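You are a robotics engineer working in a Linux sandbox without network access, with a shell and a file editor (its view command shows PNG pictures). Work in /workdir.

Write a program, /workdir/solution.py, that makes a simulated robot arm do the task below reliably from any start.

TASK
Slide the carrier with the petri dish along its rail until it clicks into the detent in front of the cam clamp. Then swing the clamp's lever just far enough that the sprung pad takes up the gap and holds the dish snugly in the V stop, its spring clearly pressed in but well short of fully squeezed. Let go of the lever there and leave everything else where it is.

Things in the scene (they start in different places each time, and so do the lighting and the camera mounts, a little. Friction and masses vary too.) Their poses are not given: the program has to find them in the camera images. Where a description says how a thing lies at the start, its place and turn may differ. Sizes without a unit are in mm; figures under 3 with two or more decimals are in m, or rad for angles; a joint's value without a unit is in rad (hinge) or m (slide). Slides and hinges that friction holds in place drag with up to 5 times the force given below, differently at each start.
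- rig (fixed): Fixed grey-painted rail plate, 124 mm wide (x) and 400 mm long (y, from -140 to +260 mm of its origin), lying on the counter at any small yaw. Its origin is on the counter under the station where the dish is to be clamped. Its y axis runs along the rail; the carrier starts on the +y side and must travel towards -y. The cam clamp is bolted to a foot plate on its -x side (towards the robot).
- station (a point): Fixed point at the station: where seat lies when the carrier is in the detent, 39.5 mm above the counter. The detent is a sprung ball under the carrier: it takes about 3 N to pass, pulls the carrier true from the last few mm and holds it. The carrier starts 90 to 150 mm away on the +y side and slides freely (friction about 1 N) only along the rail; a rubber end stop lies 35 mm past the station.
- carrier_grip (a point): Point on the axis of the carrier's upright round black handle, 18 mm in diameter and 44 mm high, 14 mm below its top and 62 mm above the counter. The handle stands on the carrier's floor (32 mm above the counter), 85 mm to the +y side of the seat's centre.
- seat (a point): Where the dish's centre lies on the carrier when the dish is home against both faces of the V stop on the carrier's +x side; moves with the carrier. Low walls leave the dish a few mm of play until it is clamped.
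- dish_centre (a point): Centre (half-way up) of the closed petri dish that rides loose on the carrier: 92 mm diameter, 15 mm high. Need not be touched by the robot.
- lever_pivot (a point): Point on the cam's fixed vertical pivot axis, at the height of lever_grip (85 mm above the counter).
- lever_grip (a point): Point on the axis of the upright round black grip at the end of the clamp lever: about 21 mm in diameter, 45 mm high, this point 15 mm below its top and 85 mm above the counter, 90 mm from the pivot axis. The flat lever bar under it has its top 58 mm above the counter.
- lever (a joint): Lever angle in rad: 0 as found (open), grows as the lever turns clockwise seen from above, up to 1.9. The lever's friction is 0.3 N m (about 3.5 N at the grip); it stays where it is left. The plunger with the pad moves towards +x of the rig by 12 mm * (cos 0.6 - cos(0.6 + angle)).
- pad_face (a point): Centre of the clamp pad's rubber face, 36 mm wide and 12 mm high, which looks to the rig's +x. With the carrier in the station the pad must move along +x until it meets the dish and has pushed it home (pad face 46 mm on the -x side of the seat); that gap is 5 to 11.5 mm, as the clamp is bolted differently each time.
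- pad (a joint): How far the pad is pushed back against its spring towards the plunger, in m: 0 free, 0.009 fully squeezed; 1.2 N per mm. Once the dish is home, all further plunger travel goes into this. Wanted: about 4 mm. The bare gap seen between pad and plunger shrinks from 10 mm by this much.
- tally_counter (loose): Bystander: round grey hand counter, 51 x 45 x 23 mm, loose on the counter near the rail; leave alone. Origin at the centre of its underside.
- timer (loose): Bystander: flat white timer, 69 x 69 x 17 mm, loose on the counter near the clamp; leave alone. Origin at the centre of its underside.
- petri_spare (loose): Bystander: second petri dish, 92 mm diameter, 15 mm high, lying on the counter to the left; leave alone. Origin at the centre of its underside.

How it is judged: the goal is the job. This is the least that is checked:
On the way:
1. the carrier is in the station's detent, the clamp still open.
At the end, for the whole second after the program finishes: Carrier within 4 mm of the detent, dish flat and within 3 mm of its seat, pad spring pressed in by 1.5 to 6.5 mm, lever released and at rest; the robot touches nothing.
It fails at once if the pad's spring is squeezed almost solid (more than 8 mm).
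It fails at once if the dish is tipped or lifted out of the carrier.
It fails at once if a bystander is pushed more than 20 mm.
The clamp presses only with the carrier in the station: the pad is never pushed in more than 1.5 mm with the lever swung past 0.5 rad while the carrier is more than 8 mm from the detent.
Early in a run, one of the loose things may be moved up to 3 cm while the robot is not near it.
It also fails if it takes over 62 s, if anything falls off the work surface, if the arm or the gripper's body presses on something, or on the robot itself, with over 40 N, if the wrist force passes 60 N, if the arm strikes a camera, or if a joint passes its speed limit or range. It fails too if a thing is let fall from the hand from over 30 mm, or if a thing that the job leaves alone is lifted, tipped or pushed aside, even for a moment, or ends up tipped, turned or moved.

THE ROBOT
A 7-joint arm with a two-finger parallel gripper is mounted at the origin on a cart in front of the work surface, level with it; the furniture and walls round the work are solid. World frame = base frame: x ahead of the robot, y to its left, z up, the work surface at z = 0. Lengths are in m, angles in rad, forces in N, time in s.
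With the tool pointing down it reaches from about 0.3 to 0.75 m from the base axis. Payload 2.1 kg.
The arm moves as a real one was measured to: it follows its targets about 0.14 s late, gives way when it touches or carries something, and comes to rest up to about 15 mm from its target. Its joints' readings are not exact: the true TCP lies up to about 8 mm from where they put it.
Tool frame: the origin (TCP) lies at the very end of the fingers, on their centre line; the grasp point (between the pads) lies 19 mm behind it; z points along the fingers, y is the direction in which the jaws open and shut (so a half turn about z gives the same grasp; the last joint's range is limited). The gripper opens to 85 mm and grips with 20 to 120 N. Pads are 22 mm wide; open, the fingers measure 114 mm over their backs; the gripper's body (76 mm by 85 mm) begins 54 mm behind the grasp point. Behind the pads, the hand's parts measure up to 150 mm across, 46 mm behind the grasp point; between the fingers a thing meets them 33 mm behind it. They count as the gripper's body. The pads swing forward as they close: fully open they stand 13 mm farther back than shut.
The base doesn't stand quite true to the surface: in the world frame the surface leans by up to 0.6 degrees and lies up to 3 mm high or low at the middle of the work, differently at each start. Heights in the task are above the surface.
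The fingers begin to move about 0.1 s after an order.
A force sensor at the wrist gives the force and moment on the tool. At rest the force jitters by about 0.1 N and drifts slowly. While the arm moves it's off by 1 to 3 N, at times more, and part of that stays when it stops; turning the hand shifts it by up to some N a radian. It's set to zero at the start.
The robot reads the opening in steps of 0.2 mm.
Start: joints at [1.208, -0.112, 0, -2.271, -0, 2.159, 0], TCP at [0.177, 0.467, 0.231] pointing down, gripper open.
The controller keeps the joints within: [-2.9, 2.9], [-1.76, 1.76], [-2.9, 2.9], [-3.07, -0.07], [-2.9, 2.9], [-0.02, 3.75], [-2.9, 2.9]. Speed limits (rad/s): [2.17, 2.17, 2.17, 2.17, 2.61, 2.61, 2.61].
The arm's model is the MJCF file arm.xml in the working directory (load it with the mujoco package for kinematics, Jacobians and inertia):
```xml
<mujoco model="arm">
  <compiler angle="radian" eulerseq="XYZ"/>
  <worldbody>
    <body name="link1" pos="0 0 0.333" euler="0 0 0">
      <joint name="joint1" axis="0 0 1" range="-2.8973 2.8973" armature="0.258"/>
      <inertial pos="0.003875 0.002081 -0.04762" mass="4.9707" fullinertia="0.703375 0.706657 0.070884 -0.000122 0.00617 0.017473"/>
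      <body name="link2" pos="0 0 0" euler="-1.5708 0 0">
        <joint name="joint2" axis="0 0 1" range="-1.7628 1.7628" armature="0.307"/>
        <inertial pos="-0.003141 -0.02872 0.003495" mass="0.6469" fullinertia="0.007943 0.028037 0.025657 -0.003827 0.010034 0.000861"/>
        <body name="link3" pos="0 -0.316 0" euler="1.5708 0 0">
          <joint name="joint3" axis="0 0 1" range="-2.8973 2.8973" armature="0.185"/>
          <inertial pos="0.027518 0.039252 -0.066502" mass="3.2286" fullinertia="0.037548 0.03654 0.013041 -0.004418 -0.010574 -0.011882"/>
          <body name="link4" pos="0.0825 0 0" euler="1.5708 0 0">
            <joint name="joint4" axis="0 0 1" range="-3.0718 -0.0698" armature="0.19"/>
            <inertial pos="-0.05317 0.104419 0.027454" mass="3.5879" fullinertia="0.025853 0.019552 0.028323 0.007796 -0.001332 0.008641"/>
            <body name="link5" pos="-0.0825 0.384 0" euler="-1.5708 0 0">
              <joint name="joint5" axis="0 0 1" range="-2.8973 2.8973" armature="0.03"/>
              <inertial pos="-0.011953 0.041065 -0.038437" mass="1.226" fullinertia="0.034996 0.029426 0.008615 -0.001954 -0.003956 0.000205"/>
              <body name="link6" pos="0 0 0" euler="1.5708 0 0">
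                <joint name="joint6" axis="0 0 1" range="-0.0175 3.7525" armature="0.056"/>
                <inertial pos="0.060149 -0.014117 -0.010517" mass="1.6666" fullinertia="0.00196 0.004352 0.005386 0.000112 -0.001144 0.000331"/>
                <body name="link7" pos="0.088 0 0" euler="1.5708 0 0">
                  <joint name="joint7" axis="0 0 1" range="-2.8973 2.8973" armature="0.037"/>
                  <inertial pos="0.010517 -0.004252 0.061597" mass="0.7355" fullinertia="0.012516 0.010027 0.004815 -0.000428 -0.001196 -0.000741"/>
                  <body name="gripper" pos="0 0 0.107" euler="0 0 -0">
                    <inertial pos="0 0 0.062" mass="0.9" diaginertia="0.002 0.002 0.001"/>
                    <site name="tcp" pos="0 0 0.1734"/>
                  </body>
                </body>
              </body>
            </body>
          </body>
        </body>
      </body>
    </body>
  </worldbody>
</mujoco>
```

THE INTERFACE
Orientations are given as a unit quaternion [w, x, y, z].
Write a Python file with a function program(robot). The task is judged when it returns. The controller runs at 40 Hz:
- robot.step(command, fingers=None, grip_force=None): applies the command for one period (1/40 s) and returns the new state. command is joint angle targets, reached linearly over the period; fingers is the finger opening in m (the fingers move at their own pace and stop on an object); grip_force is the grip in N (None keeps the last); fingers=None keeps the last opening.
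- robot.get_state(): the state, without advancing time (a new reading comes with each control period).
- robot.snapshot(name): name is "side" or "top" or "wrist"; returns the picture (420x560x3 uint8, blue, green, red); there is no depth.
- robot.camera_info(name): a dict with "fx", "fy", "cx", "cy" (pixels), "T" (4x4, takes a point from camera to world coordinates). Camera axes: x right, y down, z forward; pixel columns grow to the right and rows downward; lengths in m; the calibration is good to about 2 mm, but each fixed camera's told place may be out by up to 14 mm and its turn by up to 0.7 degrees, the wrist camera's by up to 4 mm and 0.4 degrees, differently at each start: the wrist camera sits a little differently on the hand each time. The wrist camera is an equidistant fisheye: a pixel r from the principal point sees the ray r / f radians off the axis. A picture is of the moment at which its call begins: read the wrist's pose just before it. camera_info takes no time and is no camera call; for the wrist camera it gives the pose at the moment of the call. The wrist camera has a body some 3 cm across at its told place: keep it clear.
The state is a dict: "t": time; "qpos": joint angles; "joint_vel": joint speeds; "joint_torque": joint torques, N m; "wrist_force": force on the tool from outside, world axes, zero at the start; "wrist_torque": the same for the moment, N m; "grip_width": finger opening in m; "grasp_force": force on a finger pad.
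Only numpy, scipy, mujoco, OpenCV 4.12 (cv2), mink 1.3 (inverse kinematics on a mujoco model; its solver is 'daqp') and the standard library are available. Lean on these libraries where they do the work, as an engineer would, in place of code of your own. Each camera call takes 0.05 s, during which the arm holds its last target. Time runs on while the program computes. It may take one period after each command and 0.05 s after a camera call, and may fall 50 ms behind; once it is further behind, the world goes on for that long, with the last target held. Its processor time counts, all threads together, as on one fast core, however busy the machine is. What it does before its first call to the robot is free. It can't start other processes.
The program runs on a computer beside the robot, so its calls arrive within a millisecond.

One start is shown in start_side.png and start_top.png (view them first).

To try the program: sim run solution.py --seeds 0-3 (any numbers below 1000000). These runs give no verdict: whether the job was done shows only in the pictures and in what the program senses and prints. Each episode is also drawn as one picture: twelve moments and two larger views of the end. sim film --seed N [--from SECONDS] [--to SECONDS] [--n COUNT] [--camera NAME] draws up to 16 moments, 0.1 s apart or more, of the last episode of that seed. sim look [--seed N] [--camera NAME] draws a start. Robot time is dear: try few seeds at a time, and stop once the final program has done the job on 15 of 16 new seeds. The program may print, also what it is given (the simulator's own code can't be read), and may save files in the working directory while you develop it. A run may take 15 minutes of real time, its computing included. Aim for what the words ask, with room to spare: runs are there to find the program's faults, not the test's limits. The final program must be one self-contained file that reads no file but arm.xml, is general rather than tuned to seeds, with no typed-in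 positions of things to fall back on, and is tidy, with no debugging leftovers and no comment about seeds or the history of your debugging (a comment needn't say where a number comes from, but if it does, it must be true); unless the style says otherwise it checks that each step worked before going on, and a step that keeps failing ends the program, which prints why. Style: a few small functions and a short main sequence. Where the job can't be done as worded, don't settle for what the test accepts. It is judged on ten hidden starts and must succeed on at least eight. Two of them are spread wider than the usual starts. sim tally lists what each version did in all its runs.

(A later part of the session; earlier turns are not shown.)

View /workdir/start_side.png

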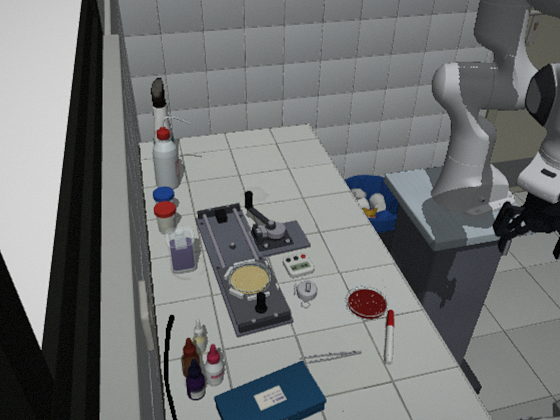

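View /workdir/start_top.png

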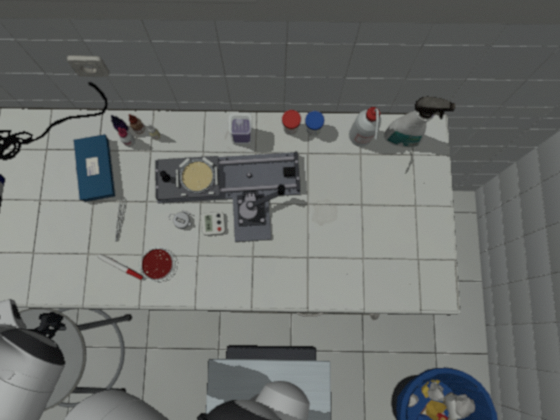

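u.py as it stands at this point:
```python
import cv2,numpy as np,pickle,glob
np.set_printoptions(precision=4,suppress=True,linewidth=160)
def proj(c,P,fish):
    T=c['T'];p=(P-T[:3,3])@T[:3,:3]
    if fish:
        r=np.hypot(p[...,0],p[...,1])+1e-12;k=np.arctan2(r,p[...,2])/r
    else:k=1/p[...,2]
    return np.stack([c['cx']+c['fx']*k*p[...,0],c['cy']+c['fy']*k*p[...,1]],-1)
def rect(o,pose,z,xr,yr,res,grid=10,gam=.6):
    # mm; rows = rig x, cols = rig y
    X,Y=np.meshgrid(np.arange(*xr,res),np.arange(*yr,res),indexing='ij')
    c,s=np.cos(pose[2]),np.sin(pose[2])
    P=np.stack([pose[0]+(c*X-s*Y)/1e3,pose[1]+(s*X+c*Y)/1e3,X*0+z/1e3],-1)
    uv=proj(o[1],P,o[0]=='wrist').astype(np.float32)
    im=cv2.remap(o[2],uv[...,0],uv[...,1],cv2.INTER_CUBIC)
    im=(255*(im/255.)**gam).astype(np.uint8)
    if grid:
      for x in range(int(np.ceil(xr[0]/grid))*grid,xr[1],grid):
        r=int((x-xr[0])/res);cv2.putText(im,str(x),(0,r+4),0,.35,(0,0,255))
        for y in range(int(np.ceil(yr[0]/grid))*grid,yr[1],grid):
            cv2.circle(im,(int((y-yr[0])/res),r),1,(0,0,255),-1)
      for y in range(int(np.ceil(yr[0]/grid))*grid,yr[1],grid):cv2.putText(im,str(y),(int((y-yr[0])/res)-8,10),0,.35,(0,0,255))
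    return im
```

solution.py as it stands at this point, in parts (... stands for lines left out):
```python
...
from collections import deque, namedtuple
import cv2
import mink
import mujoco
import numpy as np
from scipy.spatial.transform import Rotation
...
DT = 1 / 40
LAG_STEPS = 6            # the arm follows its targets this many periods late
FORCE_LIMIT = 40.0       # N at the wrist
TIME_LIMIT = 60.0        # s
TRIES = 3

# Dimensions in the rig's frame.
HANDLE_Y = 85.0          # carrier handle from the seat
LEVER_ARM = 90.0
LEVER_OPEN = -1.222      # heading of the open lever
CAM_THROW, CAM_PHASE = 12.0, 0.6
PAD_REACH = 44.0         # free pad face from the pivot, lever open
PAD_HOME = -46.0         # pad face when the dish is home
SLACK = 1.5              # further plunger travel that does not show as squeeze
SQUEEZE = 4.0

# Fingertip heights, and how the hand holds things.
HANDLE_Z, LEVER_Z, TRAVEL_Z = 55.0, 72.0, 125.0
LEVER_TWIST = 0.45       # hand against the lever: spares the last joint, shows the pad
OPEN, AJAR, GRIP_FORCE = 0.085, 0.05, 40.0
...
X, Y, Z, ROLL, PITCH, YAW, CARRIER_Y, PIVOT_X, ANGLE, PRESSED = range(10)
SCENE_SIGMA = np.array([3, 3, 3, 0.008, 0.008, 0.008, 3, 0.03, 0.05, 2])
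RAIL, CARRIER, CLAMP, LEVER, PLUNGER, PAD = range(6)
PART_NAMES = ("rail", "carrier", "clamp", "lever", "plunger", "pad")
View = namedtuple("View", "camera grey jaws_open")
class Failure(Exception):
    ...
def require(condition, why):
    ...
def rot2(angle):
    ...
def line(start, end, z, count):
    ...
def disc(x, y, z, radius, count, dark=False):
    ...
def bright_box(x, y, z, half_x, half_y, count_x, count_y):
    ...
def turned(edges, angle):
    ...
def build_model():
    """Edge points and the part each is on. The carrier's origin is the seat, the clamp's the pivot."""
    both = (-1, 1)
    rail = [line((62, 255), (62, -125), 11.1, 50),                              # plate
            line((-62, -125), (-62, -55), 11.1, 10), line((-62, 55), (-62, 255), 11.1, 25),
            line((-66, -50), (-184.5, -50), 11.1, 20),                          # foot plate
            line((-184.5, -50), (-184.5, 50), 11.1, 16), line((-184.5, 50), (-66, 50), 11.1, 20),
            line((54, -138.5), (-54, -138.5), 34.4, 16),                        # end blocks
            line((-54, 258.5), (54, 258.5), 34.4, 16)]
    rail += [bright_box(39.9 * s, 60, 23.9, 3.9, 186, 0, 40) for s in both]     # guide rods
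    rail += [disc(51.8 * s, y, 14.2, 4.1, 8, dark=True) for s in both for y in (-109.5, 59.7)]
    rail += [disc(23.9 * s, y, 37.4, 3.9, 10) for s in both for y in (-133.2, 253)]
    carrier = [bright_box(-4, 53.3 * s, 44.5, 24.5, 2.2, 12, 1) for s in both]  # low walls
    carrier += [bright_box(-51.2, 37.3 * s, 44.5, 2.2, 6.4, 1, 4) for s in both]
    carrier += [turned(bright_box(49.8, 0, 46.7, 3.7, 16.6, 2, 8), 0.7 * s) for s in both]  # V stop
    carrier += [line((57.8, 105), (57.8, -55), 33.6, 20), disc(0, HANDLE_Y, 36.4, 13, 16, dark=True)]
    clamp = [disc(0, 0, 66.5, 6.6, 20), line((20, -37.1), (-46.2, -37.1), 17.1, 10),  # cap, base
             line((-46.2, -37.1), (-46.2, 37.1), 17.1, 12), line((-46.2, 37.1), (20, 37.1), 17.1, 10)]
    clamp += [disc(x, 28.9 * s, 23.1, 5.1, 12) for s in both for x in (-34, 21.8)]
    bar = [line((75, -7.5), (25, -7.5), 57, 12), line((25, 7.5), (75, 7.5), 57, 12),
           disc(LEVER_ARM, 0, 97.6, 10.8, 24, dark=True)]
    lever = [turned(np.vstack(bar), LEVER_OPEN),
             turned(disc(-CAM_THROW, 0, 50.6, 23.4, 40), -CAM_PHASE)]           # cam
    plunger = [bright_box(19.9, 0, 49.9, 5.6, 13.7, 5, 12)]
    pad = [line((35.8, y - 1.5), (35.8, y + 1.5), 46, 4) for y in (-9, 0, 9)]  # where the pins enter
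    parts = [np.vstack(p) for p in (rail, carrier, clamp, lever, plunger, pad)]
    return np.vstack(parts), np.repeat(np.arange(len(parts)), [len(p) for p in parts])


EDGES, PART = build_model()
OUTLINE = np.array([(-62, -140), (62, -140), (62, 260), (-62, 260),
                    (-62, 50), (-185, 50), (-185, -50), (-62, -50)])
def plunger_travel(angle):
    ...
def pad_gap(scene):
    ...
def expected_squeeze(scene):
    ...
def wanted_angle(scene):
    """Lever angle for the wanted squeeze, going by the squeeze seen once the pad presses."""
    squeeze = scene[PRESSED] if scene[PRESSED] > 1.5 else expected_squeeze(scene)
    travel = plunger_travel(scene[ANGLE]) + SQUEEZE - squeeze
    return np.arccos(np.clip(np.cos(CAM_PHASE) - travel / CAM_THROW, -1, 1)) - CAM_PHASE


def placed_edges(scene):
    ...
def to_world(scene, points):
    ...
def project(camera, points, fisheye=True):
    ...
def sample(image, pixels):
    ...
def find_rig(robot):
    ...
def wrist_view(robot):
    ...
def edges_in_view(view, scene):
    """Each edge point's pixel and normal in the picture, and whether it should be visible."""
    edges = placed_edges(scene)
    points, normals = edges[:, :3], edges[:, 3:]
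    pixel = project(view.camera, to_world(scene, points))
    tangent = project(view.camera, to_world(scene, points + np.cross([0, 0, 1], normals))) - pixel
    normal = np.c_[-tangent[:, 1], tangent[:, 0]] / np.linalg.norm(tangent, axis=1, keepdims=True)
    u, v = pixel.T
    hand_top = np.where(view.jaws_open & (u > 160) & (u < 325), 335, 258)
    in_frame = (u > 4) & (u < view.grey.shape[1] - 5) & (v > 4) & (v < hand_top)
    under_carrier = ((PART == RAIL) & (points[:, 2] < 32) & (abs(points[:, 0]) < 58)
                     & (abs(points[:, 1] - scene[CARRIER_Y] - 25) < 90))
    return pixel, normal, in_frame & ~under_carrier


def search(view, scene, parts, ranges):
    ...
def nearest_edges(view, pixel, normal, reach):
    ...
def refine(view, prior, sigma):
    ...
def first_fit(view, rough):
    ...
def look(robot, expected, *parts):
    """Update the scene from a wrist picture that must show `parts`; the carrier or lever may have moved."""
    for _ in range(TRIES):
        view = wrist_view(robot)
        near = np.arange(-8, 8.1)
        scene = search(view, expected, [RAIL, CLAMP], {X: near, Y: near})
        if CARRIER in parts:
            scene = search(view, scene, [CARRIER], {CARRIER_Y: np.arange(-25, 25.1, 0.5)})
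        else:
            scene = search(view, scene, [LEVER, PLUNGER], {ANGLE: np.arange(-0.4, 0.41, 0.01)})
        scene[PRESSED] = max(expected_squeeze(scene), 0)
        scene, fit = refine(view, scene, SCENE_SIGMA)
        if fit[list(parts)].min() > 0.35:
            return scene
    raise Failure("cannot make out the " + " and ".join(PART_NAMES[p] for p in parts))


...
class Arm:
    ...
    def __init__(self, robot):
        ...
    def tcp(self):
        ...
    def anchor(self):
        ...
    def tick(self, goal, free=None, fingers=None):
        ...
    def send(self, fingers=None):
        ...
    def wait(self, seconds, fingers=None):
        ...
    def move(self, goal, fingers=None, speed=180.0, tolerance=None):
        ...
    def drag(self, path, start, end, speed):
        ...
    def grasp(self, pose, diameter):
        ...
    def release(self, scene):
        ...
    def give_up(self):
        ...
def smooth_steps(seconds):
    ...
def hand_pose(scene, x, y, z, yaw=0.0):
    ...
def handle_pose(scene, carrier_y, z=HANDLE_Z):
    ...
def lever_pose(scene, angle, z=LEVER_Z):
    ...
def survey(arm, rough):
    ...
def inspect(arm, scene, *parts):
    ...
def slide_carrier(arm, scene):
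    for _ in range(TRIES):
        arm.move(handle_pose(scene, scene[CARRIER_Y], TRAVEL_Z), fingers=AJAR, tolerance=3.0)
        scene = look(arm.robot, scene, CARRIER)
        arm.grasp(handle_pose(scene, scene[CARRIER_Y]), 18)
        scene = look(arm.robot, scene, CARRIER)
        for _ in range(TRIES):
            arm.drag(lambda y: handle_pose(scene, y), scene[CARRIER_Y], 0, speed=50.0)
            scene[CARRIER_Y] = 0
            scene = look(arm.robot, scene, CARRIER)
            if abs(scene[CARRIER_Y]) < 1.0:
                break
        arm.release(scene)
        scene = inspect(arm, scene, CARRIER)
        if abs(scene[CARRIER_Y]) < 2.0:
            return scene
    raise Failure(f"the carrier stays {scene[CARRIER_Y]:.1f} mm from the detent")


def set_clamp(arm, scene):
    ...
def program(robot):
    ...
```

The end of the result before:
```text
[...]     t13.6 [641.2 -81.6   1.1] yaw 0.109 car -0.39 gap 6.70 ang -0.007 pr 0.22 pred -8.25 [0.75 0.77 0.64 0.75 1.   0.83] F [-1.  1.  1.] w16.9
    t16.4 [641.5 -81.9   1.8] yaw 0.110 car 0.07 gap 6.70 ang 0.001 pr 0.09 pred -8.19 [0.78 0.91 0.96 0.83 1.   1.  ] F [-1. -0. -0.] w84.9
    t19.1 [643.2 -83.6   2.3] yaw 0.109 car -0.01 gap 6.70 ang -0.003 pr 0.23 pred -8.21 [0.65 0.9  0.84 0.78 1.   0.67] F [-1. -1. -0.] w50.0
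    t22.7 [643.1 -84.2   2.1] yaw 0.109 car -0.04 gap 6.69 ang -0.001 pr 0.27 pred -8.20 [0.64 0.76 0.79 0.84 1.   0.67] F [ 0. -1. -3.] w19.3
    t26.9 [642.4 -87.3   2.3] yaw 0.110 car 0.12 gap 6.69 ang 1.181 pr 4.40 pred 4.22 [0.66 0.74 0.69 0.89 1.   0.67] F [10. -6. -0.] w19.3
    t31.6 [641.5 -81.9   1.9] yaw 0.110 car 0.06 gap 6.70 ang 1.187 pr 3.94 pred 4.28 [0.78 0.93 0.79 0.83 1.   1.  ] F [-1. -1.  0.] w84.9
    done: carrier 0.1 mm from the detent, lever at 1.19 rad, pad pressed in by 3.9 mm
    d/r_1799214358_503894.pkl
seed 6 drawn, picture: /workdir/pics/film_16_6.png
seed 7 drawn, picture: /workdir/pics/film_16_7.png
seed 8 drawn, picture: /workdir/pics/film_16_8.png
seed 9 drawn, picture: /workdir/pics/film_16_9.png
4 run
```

```bash
cd /workdir; cat > t4.py <<'E'
from u import *
import solution as S
def ov(L,i,s=None,sc=2):
    c,jo,vi,pr,s0,f=L['fits'][i];im=L['views'][vi][2];s=s0 if s is None else s
    v=S.View(c,cv2.GaussianBlur(im.mean(2,dtype=np.float32),(0,0),.6),jo)
    p,n,vis=S.edges_in_view(v,s);m=S.nearest_edges(v,p,n,2)
    im=cv2.resize((255*(im/255.)**.7).astype(np.uint8),None,fx=sc,fy=sc,interpolation=cv2.INTER_CUBIC)
    for q,e in zip(p[vis],m[vis]):cv2.circle(im,tuple(np.int32((q+.5)*sc)),2,(0,255,0) if abs(e)<1 else (0,0,255),-1)
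    return im
if __name__=='__main__':
  L=pickle.load(open('d/r_1799214356_503894.pkl','rb'))
  cv2.imwrite('m.png',np.vstack([ov(L,3,sc=3)[250:900],ov(L,3,L['fits'][2][4],3)[250:900]]))
E
python t4.py
```

View /workdir/m.png

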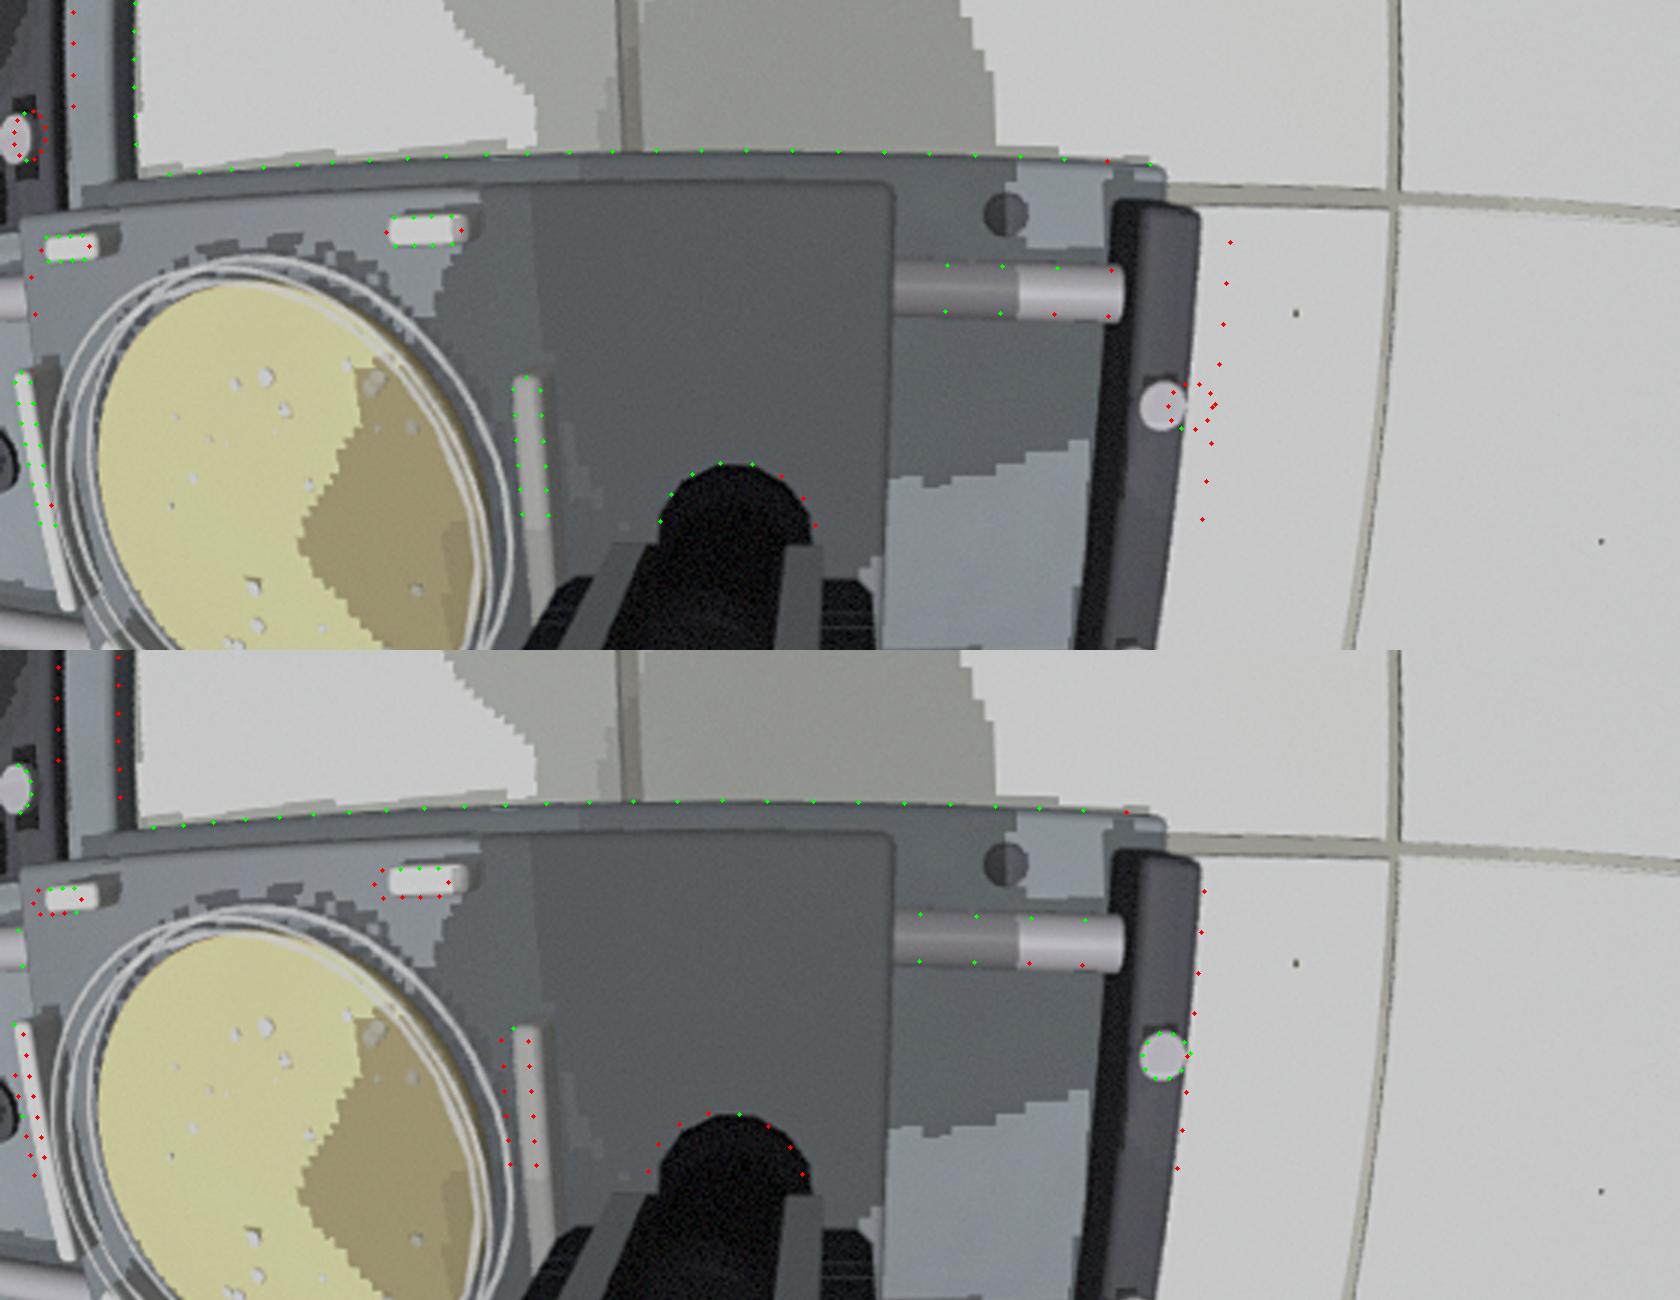

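```bash
cd /workdir; python - <<'E'
s=open('solution.py').read()
def R(a,b):
    global s
    assert s.count(a)==1,a
    s=s.replace(a,b)
R("(-109.5, 59.7)]","(-109.5, 59.7, 229.5)]")
R('''    return pixel, normal, in_frame & ~under_carrier
''','''    to_camera = 1000 * np.asarray(view.camera["T"])[:3, 3] - to_world(scene, points)
    lean = (to_camera[:, :2] @ rot2(scene[YAW]) * normals[:, :2]).sum(1) / to_camera[:, 2]
    side_shows = (points[:, 2] < 12) & (lean < -0.2)   # a plate's outline is then its lower edge
    return pixel, normal, in_frame & ~under_carrier & ~side_shows
''')
open('solution.py','w').write(s)
E
cat > replay.py <<'E'
from u import *
import solution as S,sys
np.set_printoptions(precision=2)
for f in sorted(glob.glob('d/r_*'))[int(sys.argv[1]):]:
    L=pickle.load(open(f,'rb'));F=L['fits']
    class R:
        def camera_info(s,n):return L['views'][s.i][1]
        def snapshot(s,n):return L['views'][s.i][2]
        def get_state(s):return dict(grip_width=s.w)
    r=R();r.i=0;rough=S.find_rig(r);r.i=1;r.w=.085;s,fit=S.first_fit(S.wrist_view(r),rough);print(f,'rough err',(s-rough)[[0,1,5]],'gap %.2f'%S.pad_gap(s),fit);s0=s.copy();o=[]
    for c,jo,vi,pr,so,fo in F[2:]:
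        r.i=vi;r.w=.085 if jo else .02;e=s.copy();lev=abs(so[6])<.6 and (len(o)>=5 or so[8]>.3)
        e[6]=0 if abs(so[6])<20 else s[6];e[8]=so[8] if so[8]>.3 else 0
        s=S.look(r,e,S.LEVER if lev else S.CARRIER);o.append('%+.1f/%.1f/%.1f'%(s[1]-s0[1],s[6],s[9]))
    print('    ',*o)
E
python replay.py 0
```

```text
d/r_1799214120_503894.pkl rough err [19.39  0.19  0.02] gap 7.24 [0.81 0.98 0.97 0.9  0.97 1.  ]
     +0.9/122.2/0.0 +0.4/124.6/0.0 -0.7/-1.0/-0.1 -0.7/-0.4/-0.1 -1.0/-0.0/-0.1 -2.1/-0.2/-0.1 -2.4/-0.1/-0.1 -3.0/0.1/2.4 -1.1/0.0/2.3 -2.6/0.0/2.3 -3.1/0.1/2.4 -3.1/0.1/2.4 -1.1/0.0/2.4 -2.6/-0.0/2.4 -3.1/0.1/2.4 -3.1/0.1/2.4 -1.1/0.0/2.4
d/r_1799214121_503894.pkl rough err [8.95 6.97 0.01] gap 10.63 [0.81 0.97 0.96 0.89 1.   1.  ]
     +1.3/149.1/0.0 +4.5/149.1/0.0 -1.2/-0.4/0.0 -1.4/0.0/-0.0 -1.9/-0.1/-0.1 -2.4/-0.0/-0.2 -5.2/0.2/2.4 -1.4/0.1/2.6 -4.6/0.0/2.4 -5.2/0.1/2.2 -5.3/0.2/2.2 -1.4/0.1/2.5 -4.6/0.1/2.2 -5.2/0.1/2.2 -5.2/0.1/2.1 -1.4/0.1/2.4
d/r_1799214249_503894.pkl rough err [ 20.1  -17.21  -0.  ] gap 9.05 [0.79 0.94 0.86 0.9  0.94 1.  ]
     +0.2/91.2/-0.0 -0.4/90.7/0.0 -1.0/-2.0/0.1 -0.9/0.0/-0.0 -1.3/0.0/0.2 -4.0/-0.0/-0.1 -4.3/-0.2/-0.1 -3.0/0.1/3.3 -1.4/0.0/3.3
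d/r_1799214251_503894.pkl rough err [-0.27  4.99  0.02] gap 8.69 [0.81 0.95 0.93 0.89 1.   1.  ]
     +0.4/102.1/-0.3 -0.3/105.2/0.0 -1.4/-1.9/-0.2 -1.3/-0.1/-0.2 -1.6/0.1/0.0 -5.8/0.0/-0.2 -6.6/0.1/-0.1 -8.6/0.2/3.0 -8.5/0.3/3.7 -1.8/0.1/3.8
d/r_1799214252_503894.pkl rough err [ 6.   13.87  0.01] gap 10.46 [0.83 0.86 0.98 0.88 0.85 1.  ]
     +0.9/96.3/0.2 +0.3/98.0/0.0 -0.3/-5.3/0.2 -0.2/0.3/0.1 -0.9/0.0/-0.1 -2.3/-0.3/-0.3 -2.7/-0.2/-0.2 -4.2/0.2/3.0 -4.1/0.2/3.5 -0.9/-0.1/3.5
d/r_1799214253_503894.pkl rough err [2.15 2.72 0.02] gap 6.10 [0.72 0.93 0.98 0.86 0.85 1.  ]
     +1.5/145.3/0.0 +1.4/147.4/0.0 +0.0/-4.3/-0.2 +0.1/-0.0/-0.1 -0.8/-0.1/-0.1 -4.0/-0.1/-0.1 -4.0/-0.1/-0.1 -6.3/0.1/3.1 -6.3/0.1/3.7 -0.9/-0.1/3.6
d/r_1799214356_503894.pkl rough err [5.65 7.77 0.  ] gap 5.04 [0.85 0.98 0.97 0.89 0.97 1.  ]
     +0.8/96.9/0.2 +0.2/99.7/0.0 -0.5/-1.7/0.1 -0.4/-0.1/0.0 -0.9/0.1/-0.1 -3.3/-0.0/-0.0 -3.5/-0.1/-0.0 -5.6/0.1/3.9 -1.0/0.1/3.8
d/r_1799214358_503894.pkl rough err [6.71 0.78 0.01] gap 6.78 [0.81 0.92 0.97 0.88 1.   1.  ]
     +0.6/98.8/0.3 -0.2/99.3/0.0 -1.0/-1.3/0.1 -0.9/-0.9/0.1 -1.1/-0.0/-0.2 -2.7/-0.2/-0.0 -3.0/-0.2/-0.2 -3.0/0.1/3.9 -1.2/-0.0/3.8
d/r_1799214363_503894.pkl rough err [ 3.94 11.16  0.01] gap 5.78 [0.84 0.93 0.97 0.86 1.   1.  ]
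     +0.4/118.3/-0.1 -0.5/119.4/0.0 -1.6/-1.2/-0.2 -1.5/-0.0/-0.1 -1.5/-0.0/-0.1 -3.9/-0.1/-0.3 -4.4/-0.2/-0.3 -5.7/0.1/3.6 -1.5/-0.0/3.7
```

```bash
cd /workdir; python - <<'E'
s=open('solution.py').read()
def R(a,b):
    global s
    assert s.count(a)==1,a
    s=s.replace(a,b)
R('''18)
        scene = look(arm.robot, scene, CARRIER)
''','''18)
''')
R("np.arange(-8, 8.1)\n","np.arange(-13, 13.1)\n")
open('solution.py','w').write(s)
s=open('replay.py').read()
s=s.replace("        r.i=vi;","        if vi==3:continue\n        r.i=vi;").replace("len(o)>=5","len(o)>=4")
open('replay.py','w').write(s)
E
python replay.py 0 | grep -v rough; sed -n '/^def first_fit/,$p' solution.py
```

```text
     +0.9/122.2/0.0 -0.7/-1.0/-0.1 -0.6/-0.5/-0.1 -1.0/-0.0/-0.1 -2.1/-0.2/-0.1 -2.4/-0.1/-0.1 -3.0/0.1/2.4 -1.1/0.0/2.3 -2.6/0.0/2.3 -3.1/0.1/2.4 -3.1/0.1/2.4 -1.1/0.0/2.4 -2.6/-0.0/2.4 -3.1/0.1/2.4 -3.1/0.1/2.4 -1.1/0.0/2.4
     +1.3/149.1/0.0 -1.2/-0.4/0.0 -1.4/0.0/-0.0 -1.9/-0.1/-0.1 -2.4/-0.0/-0.2 -5.2/0.2/2.4 -1.4/0.1/2.6 -4.6/0.0/2.3 -5.2/0.1/2.2 -5.3/0.2/2.2 -1.4/0.1/2.5 -4.6/0.1/2.2 -5.2/0.1/2.2 -5.2/0.1/2.1 -1.4/0.1/2.4
     +0.2/91.2/-0.0 -1.0/-2.0/0.1 -0.9/0.0/-0.0 -1.3/0.0/0.2 -3.9/-0.0/-0.1 -4.3/-0.2/-0.1 -3.0/0.1/3.3 -1.4/0.0/3.3
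     +0.4/102.1/-0.3 -1.4/-1.9/-0.1 -1.3/-0.1/-0.2 -1.6/0.1/0.0 -5.8/0.0/-0.2 -6.6/0.1/-0.1 -8.6/0.2/3.0 -8.5/0.3/3.7 -1.8/0.1/3.8
     +0.9/96.3/0.2 -0.3/-5.3/0.2 -0.2/0.3/0.1 -0.9/0.0/-0.1 -2.3/-0.3/-0.3 -2.7/-0.2/-0.2 -4.2/0.2/3.1 -4.1/0.2/3.5 -0.9/-0.1/3.5
     +1.5/145.3/0.0 +0.0/-4.3/-0.2 +0.1/-0.0/-0.1 -0.8/-0.0/-0.1 -4.0/-0.1/-0.1 -4.0/-0.1/-0.1 -6.3/0.1/3.1 -6.3/0.1/3.7 -0.9/-0.1/3.6
     +0.8/96.9/0.2 -0.5/-1.7/0.1 -0.4/-0.0/0.0 -0.9/0.1/-0.1 -3.3/-0.0/-0.0 -3.5/-0.1/-0.1 -5.6/0.1/3.9 -1.0/0.1/3.8
     +0.6/98.8/0.3 -1.0/-1.3/0.1 -0.9/-0.9/0.1 -1.1/-0.0/-0.2 -2.7/-0.2/-0.0 -3.0/-0.1/-0.2 -3.0/0.1/3.9 -1.2/-0.0/3.8
     +0.4/118.3/-0.1 -1.5/-1.3/-0.2 -1.5/-0.0/-0.1 -1.5/-0.0/-0.1 -3.9/-0.1/-0.3 -4.4/-0.2/-0.3 -5.7/0.0/3.6 -1.5/-0.0/3.7
def first_fit(view, rough):
    """From the rough fix, settle the rig's pose, the carrier's place and the clamp's setting."""
    wide = np.arange(-44, 45, 2.0)
    scene = search(view, rough, [RAIL], {X: wide, Y: wide, YAW: np.arange(-0.12, 0.121, 0.015)})
    scene = search(view, scene, [CARRIER], {CARRIER_Y: np.arange(-70, 50.0)})
    sigma = SCENE_SIGMA.copy()
    sigma[PIVOT_X] = 3
    scene, _ = refine(view, scene, sigma)
    scene[[PIVOT_X, ANGLE, PRESSED]] = rough[[PIVOT_X, ANGLE, PRESSED]]
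    scene = search(view, scene, [CLAMP, LEVER, PLUNGER], {PIVOT_X: np.arange(-8, 8.1, 0.5)})
    return refine(view, scene, sigma)


def look(robot, expected, *parts):
    """Update the scene from a wrist picture that must show `parts`; the carrier or lever may have moved."""
    for _ in range(TRIES):
        view = wrist_view(robot)
        near = np.arange(-13, 13.1)
        scene = search(view, expected, [RAIL, CLAMP], {X: near, Y: near})
        if CARRIER in parts:
            scene = search(view, scene, [CARRIER], {CARRIER_Y: np.arange(-25, 25.1, 0.5)})
        else:
            scene = search(view, scene, [LEVER, PLUNGER], {ANGLE: np.arange(-0.4, 0.41, 0.01)})
        scene[PRESSED] = max(expected_squeeze(scene), 0)
        scene, fit = refine(view, scene, SCENE_SIGMA)
        if fit[list(parts)].min() > 0.35:
            return scene
    raise Failure("cannot make out the " + " and ".join(PART_NAMES[p] for p in parts))


# ---------------------------------------------------------------- motion

class Arm:
    """Moves the TCP, pointing down, through poses (x, y, z, yaw) and integrates away its error."""

    def __init__(self, robot):
        model = mujoco.MjModel.from_xml_path("arm.xml")
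        self.robot = robot
        self.state = robot.get_state()
        self.commanded = mink.Configuration(model, np.array(self.state["qpos"]))
        self.measured = mink.Configuration(model)
        self.reach = mink.FrameTask("tcp", "site", position_cost=1.0, orientation_cost=0.5)
        self.posture = mink.PostureTask(model, cost=[0, 0, 0.02, 0, 0, 0, 0])
        self.posture.set_target(self.commanded.q)
        self.limits = [mink.ConfigurationLimit(model, min_distance_from_limits=0.03)]
        self.offset = np.zeros(3)
        self.anchor()

    def tcp(self):
        self.measured.update(np.array(self.state["qpos"]))
        pose = self.measured.get_transform_frame_to_world("tcp", "site").as_matrix()
        return np.r_[1000 * pose[:3, 3], np.arctan2(pose[1, 0], pose[0, 0])]

    def anchor(self):
        """Take the pose the hand really has as the one it should have."""
        self.goal = self.tcp()
        self.trail = deque([self.goal[:3]] * LAG_STEPS, LAG_STEPS)

    def tick(self, goal, free=None, fingers=None):
        """One period. With `free`, a unit vector, the hand is driven that way and yields in the others."""
        error = np.clip(self.trail[0] - self.tcp()[:3], -8, 8)
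        force = np.array(self.state["wrist_force"])
        if free is None:
            self.offset += 3 * DT * error
        else:
            self.offset += DT * (4 * free * (error @ free) + 2 * (force - free * (force @ free)))
        self.offset = np.clip(self.offset, -50, 50)
        self.goal = np.array(goal)
        self.trail.append(self.goal[:3])
        self.send(fingers)

    def send(self, fingers=None):
        down = mink.SO3.from_z_radians(self.goal[3]) @ mink.SO3.from_x_radians(np.pi)
        self.reach.set_target(mink.SE3.from_rotation_and_translation(down, (self.goal[:3] + self.offset) / 1000))
        for _ in range(2):
            velocity = mink.solve_ik(self.commanded, [self.reach, self.posture], DT, "daqp",
                                     damping=1e-5, limits=self.limits)
            self.commanded.integrate_inplace(np.clip(velocity, -0.9, 0.9), DT)
        self.state = self.robot.step(self.commanded.q, fingers, GRIP_FORCE)
        require(np.linalg.norm(self.state["wrist_force"]) < FORCE_LIMIT, "too much force on the hand")
        require(self.state["t"] < TIME_LIMIT, "out of time")

    def wait(self, seconds, fingers=None):
        for _ in range(round(seconds / DT)):
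            self.send(fingers)

    def move(self, goal, fingers=None, speed=180.0, tolerance=None):
        """Straight move through free space; with a tolerance, home in until the TCP is that near."""
        start = self.goal
        seconds = 0.4 + max(np.linalg.norm((goal - start)[:3]) / speed, abs(goal[3] - start[3]) / 1.1)
        for u in smooth_steps(seconds):
            self.tick(start + u * (goal - start), fingers=fingers)
        if tolerance:
            for step in range(round(1.5 / DT)):
                if step > LAG_STEPS and np.linalg.norm((goal - self.tcp())[:3]) < tolerance:
                    break
                self.tick(goal)
            require(np.linalg.norm((goal - self.tcp())[:3]) < 3 * tolerance, "the arm did not get to its pose")
            self.wait(0.25)

    def drag(self, path, start, end, speed):
        """Take a held thing along path(value) -> pose, from where the hand is now."""
        here = self.tcp()
        self.offset += (self.goal - here)[:3]
        first = path(start)
        shift = np.r_[here[:3], self.goal[3]] - first
        self.anchor()
        length = np.linalg.norm((path(start + 1e-3) - first)[:3]) * abs(end - start) / 1e-3
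        for u in np.r_[smooth_steps(0.4 + length / speed), np.ones(round(0.6 / DT))]:
            value = start + u * (end - start)
            pose = path(value)
            free = (path(value + 1e-3) - pose)[:3]
            pose += np.r_[rot2(pose[3] - first[3]) @ shift[:2], shift[2:]]   # the grasp turns with the hand
            self.tick(pose, free / np.linalg.norm(free))
        self.wait(0.2)

    def grasp(self, pose, diameter):
        """Come down on an upright grip and close on it."""
        self.move(pose, speed=90.0, tolerance=2.0)
        self.wait(0.8, fingers=0.0)
        width = 1000 * self.state["grip_width"]
        require(abs(width - diameter) < 5, f"the jaws closed to {width:.0f} mm on a {diameter} mm grip")

    def release(self, scene):
        """Ease off, so that the arm does not spring, then open the jaws and rise clear."""
        for _ in range(round(1.5 / DT)):
            force = np.array(self.state["wrist_force"])
            if np.linalg.norm(force) < 3.0:
                break
            self.offset += 5 * DT * force
            self.send()
        self.wait(0.6, fingers=AJAR)
        require(self.state["grip_width"] > 0.8 * AJAR, "the jaws did not open")
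        self.move(np.r_[self.goal[:2], scene[Z] + TRAVEL_Z, self.goal[3]])

    def give_up(self):
        """Stop pushing and let go."""
        here = np.array(self.state["qpos"])
        for share in smooth_steps(0.8):
            self.robot.step(self.commanded.q + share * (here - self.commanded.q), AJAR)


def smooth_steps(seconds):
    u = np.linspace(0, 1, round(seconds / DT) + 1)[1:]
    return u * u * (3 - 2 * u)


def hand_pose(scene, x, y, z, yaw=0.0):
    return np.r_[to_world(scene, [x, y, z]), scene[YAW] + yaw]


def handle_pose(scene, carrier_y, z=HANDLE_Z):
    return hand_pose(scene, 0, carrier_y + HANDLE_Y, z)


def lever_pose(scene, angle, z=LEVER_Z):
    heading = LEVER_OPEN - angle
    x, y = rot2(heading) @ (LEVER_ARM, 0)
    return hand_pose(scene, scene[PIVOT_X] + x, y, z, heading + LEVER_TWIST)


# ---------------------------------------------------------------- the job

def survey(arm, rough):
    """Look at the whole rig, from another place if the model does not fit."""
    for x, y, z in ((10, 60, 200), (30, 30, 230), (0, 90, 230)):
        arm.move(hand_pose(rough, x, y, z), speed=250.0, tolerance=5.0)
        scene, fit = first_fit(wrist_view(arm.robot), rough)
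        if fit[[RAIL, CARRIER, CLAMP]].min() > 0.5:
            return scene
    raise Failure("the model of the rig does not fit the wrist pictures")


def inspect(arm, scene, *parts):
    """Look at the station from above with the jaws wide open."""
    arm.move(hand_pose(scene, 0, 5, TRAVEL_Z), fingers=OPEN, tolerance=4.0)
    return look(arm.robot, scene, *parts)


def slide_carrier(arm, scene):
    for _ in range(TRIES):
        arm.move(handle_pose(scene, scene[CARRIER_Y], TRAVEL_Z), fingers=AJAR, tolerance=3.0)
        scene = look(arm.robot, scene, CARRIER)
        arm.grasp(handle_pose(scene, scene[CARRIER_Y]), 18)
        for _ in range(TRIES):
            arm.drag(lambda y: handle_pose(scene, y), scene[CARRIER_Y], 0, speed=50.0)
            scene[CARRIER_Y] = 0
            scene = look(arm.robot, scene, CARRIER)
            if abs(scene[CARRIER_Y]) < 1.0:
                break
        arm.release(scene)
        scene = inspect(arm, scene, CARRIER)
        if abs(scene[CARRIER_Y]) < 2.0:
            return scene
    raise Failure(f"the carrier stays {scene[CARRIER_Y]:.1f} mm from the detent")


def set_clamp(arm, scene):
    require(3.5 < pad_gap(scene) < 13.5, f"the pad's gap reads {pad_gap(scene):.1f} mm")
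    for _ in range(TRIES):
        arm.move(lever_pose(scene, scene[ANGLE], TRAVEL_Z), fingers=AJAR, tolerance=3.0)
        scene = look(arm.robot, scene, LEVER)
        arm.grasp(lever_pose(scene, scene[ANGLE]), 21)
        scene = look(arm.robot, scene, LEVER)
        for _ in range(TRIES):
            wanted = wanted_angle(scene)
            arm.drag(lambda a: lever_pose(scene, a), scene[ANGLE], wanted, speed=35.0)
            scene[ANGLE] = wanted
            scene = look(arm.robot, scene, LEVER)
            if abs(scene[PRESSED] - SQUEEZE) < 0.4:
                break
        arm.release(scene)
        scene = inspect(arm, scene, LEVER, PAD)
        require(abs(scene[CARRIER_Y]) < 3.0, "the carrier has left the detent")
        if abs(scene[PRESSED] - SQUEEZE) < 1.0:
            require(scene[PRESSED] - expected_squeeze(scene) < 1.5, "the dish has stopped short of the V")
            return scene
    raise Failure(f"the pad stays pressed in by {scene[PRESSED]:.1f} mm")


def program(robot):
    arm = Arm(robot)
    try:
        scene = survey(arm, find_rig(robot))
        scene = slide_carrier(arm, scene)
        scene = set_clamp(arm, scene)
        print(f"done: carrier {scene[CARRIER_Y]:.1f} mm from the detent, lever at {scene[ANGLE]:.2f} rad, "
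              f"pad pressed in by {scene[PRESSED]:.1f} mm")
    except Failure as why:
        print(f"stopped: {why}")
        arm.give_up()
```

```bash
cd /workdir; python - <<'E'
s=open('solution.py').read()
def R(a,b):
    global s
    assert s.count(a)==1,a
    s=s.replace(a,b)
R('''        self.offset = np.zeros(3)
''','''        self.offset = np.zeros(3)    # added to the goal to make up for friction and load
        self.tare = np.zeros(3)
''')
R('''    def anchor(self):''','''    def force(self):
        return np.array(self.state["wrist_force"]) - self.tare

    def anchor(self):''')
R('''        force = np.array(self.state["wrist_force"])
        if free''','''        force = self.force()
        if free''')
R("-50, 50)\n        self.goal","-60, 60)\n        self.goal")
R('''        self.wait(0.8, fingers=0.0)
''','''        require(np.linalg.norm(self.force()) < 12.0, "the fingers have come down on something")
        self.tare += self.force()
        self.wait(0.8, fingers=0.0)
''')
R('''        for _ in range(round(1.5 / DT)):
            force = np.array(self.state["wrist_force"])
            if np.linalg.norm(force) < 3.0:
                break
            self.offset += 5 * DT * force
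''','''        held_at = self.tcp()
        for _ in range(round(1.5 / DT)):
            if np.linalg.norm(self.force()) < 3.0 or np.linalg.norm((self.tcp() - held_at)[:3]) > 2.0:
                break
            self.offset += 5 * DT * self.force()
''')
R('''    return np.arccos(np.clip(np.cos(CAM_PHASE) - travel / CAM_THROW, -1, 1)) - CAM_PHASE
''','''    travel = np.clip(travel, 0, plunger_travel(LEVER_MAX))
    return np.arccos(np.cos(CAM_PHASE) - travel / CAM_THROW) - CAM_PHASE
''')
R("CAM_THROW, CAM_PHASE =","LEVER_MAX = 1.85         # just short of its stop\nCAM_THROW, CAM_PHASE =")
open('solution.py','w').write(s)
E
sim run solution.py --seeds 100-107
```

```text
seed 100: ran (33.55 s, 1.0 s of it while the program computed)
  peaks (forces smoothed over 0.04 s; joint_speed as a share of its limit): {'wrist_N': 10.71, 'joint_speed': 0.45}
  printed:
    done: carrier 0.1 mm from the detent, lever at 1.03 rad, pad pressed in by 3.6 mm
seed 101: ran (34.13 s, 1.03 s of it while the program computed)
  peaks (forces smoothed over 0.04 s; joint_speed as a share of its limit): {'wrist_N': 11.89, 'joint_speed': 0.5}
  printed:
    done: carrier 0.1 mm from the detent, lever at 1.38 rad, pad pressed in by 4.0 mm
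seed 102: ran (33.07 s, 1.05 s of it while the program computed)
  peaks (forces smoothed over 0.04 s; joint_speed as a share of its limit): {'wrist_N': 9.06, 'joint_speed': 0.45}
  printed:
    done: carrier 0.0 mm from the detent, lever at 1.19 rad, pad pressed in by 3.9 mm
seed 103: ran (33.49 s, 1.02 s of it while the program computed)
  peaks (forces smoothed over 0.04 s; joint_speed as a share of its limit): {'wrist_N': 10.16, 'joint_speed': 0.48}
  printed:
    done: carrier 0.0 mm from the detent, lever at 1.12 rad, pad pressed in by 4.0 mm
seed 104: ran (34.76 s, 0.91 s of it while the program computed)
  peaks (forces smoothed over 0.04 s; joint_speed as a share of its limit): {'wrist_N': 11.82, 'joint_speed': 0.49}
  printed:
    done: carrier -0.0 mm from the detent, lever at 1.31 rad, pad pressed in by 3.7 mm
seed 105: ran (9.87 s, 2.57 s of it while the program computed)
  peaks (forces smoothed over 0.04 s; joint_speed as a share of its limit): {'wrist_N': 1.27, 'joint_speed': 0.27}
  printed:
    stopped: the model of the rig does not fit the wrist pictures
seed 106: ran (31.52 s, 0.99 s of it while the program computed)
  peaks (forces smoothed over 0.04 s; joint_speed as a share of its limit): {'wrist_N': 10.41, 'joint_speed': 0.45}
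  printed:
    done: carrier 0.1 mm from the detent, lever at 1.05 rad, pad pressed in by 3.7 mm
seed 107: ran (33.86 s, 1.03 s of it while the program computed)
  peaks (forces smoothed over 0.04 s; joint_speed as a share of its limit): {'wrist_N': 9.15, 'joint_speed': 0.46}
  printed:
    done: carrier 0.1 mm from the detent, lever at 1.30 rad, pad pressed in by 4.1 mm
seed 100 drawn, picture: /workdir/pics/film_24_100.png
seed 101 drawn, picture: /workdir/pics/film_24_101.png
seed 102 drawn, picture: /workdir/pics/film_24_102.png
seed 103 drawn, picture: /workdir/pics/film_24_103.png
seed 104 drawn, picture: /workdir/pics/film_24_104.png
seed 105 drawn, picture: /workdir/pics/film_24_105.png
seed 106 drawn, picture: /workdir/pics/film_24_106.png
seed 107 drawn, picture: /workdir/pics/film_24_107.png
8 run
```

View /workdir/pics/film_24_105.png

```bash
cd /workdir; cat solution.py tail.py > dbg.py; sim run dbg.py --seeds 105 | cut -c1-170
```

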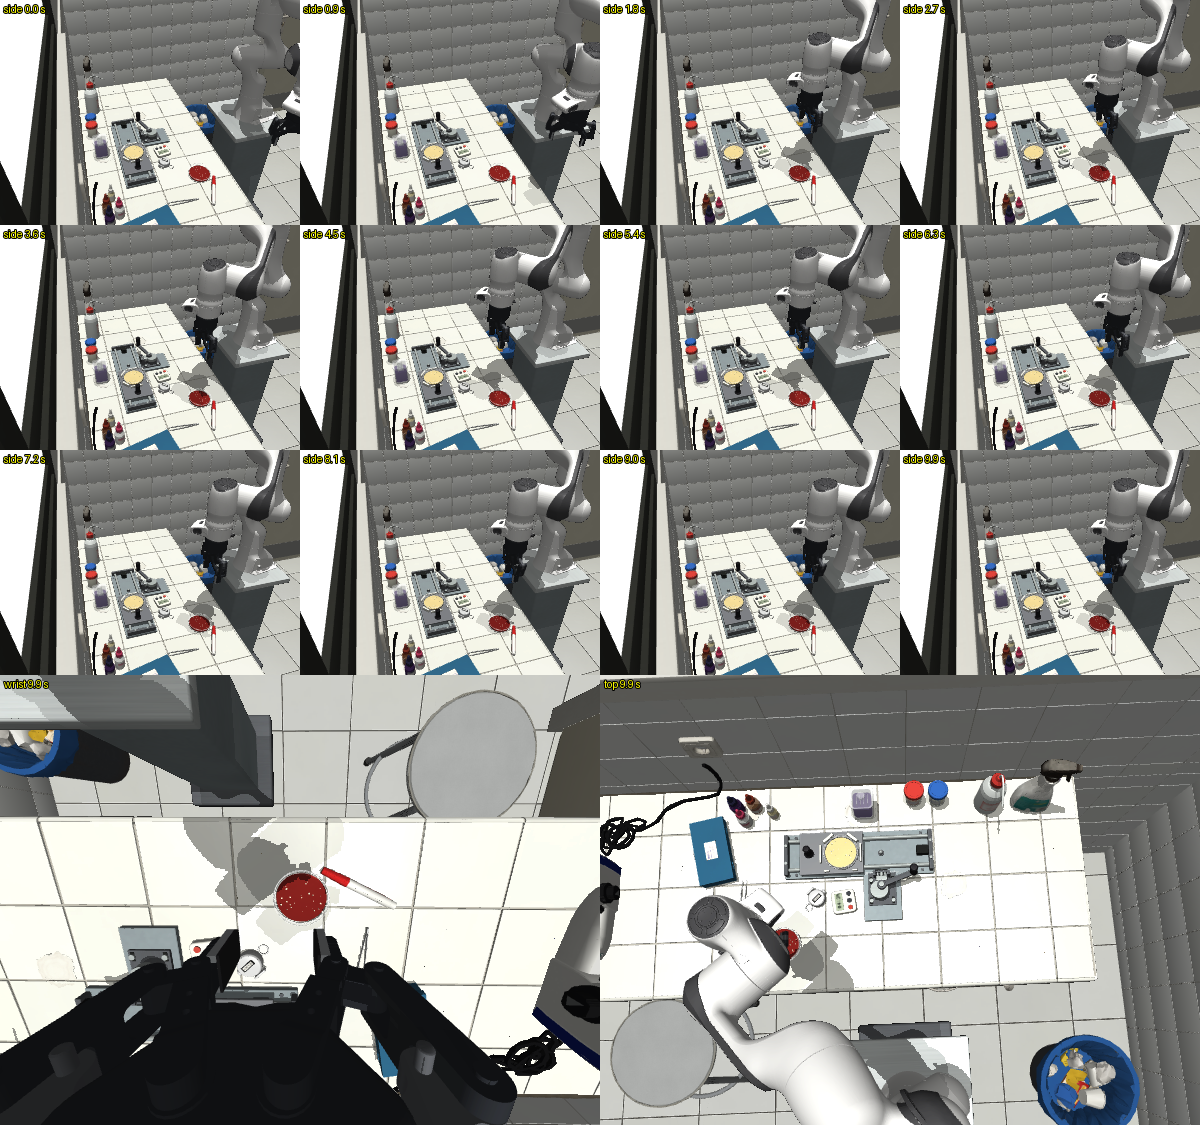

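```text
seed 105: ran (9.81 s, 2.51 s of it while the program computed)
  peaks (forces smoothed over 0.04 s; joint_speed as a share of its limit): {'wrist_N': 1.27, 'joint_speed': 0.27}
  printed:
    t3.2 [361.1 206.5  -0.4] yaw 0.001 car 67.48 gap 6.33 ang 0.031 pr 0.00 pred -7.61 [0.2  0.16 0.04 0.2  0.38 0.  ] F [ 0. -1. -0.] w85.5
    t3.2 [361.2 206.3  -1. ] yaw 0.002 car 67.39 gap 12.61 ang -0.015 pr 0.00 pred -14.21 [0.2  0.14 0.09 0.08 0.44 0.  ] F [ 0. -1. -0.] w85.5
    t5.5 [361.9 200.4  -2.5] yaw 0.004 car 61.24 gap 8.48 ang 0.007 pr 0.00 pred -9.93 [0.18 0.16 0.07 0.08 0.03 0.  ] F [ 0. -1.  0.] w85.5
    t5.5 [361.9 200.2  -2.7] yaw 0.005 car 61.48 gap 0.45 ang 0.020 pr 0.00 pred -1.81 [0.19 0.16 0.14 0.14 0.35 0.  ] F [ 0. -1.  0.] w85.5
    t7.7 [361.7 204.7  -3.5] yaw 0.005 car 71.77 gap 10.66 ang -0.015 pr 0.00 pred -12.26 [0.18 0.22 0.11 0.09 0.06 0.  ] F [ 1. -1. -0.] w85.5
    t7.7 [362.  204.5  -4.9] yaw 0.006 car 71.65 gap 2.63 ang -0.011 pr 0.00 pred -4.20 [0.18 0.22 0.08 0.1  0.38 0.  ] F [ 1. -1. -0.] w85.5
    stopped: the model of the rig does not fit the wrist pictures
    d/r_1799214625_503894.pkl
seed 105 drawn, picture: /workdir/pics/film_25_105.png
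1 run
```

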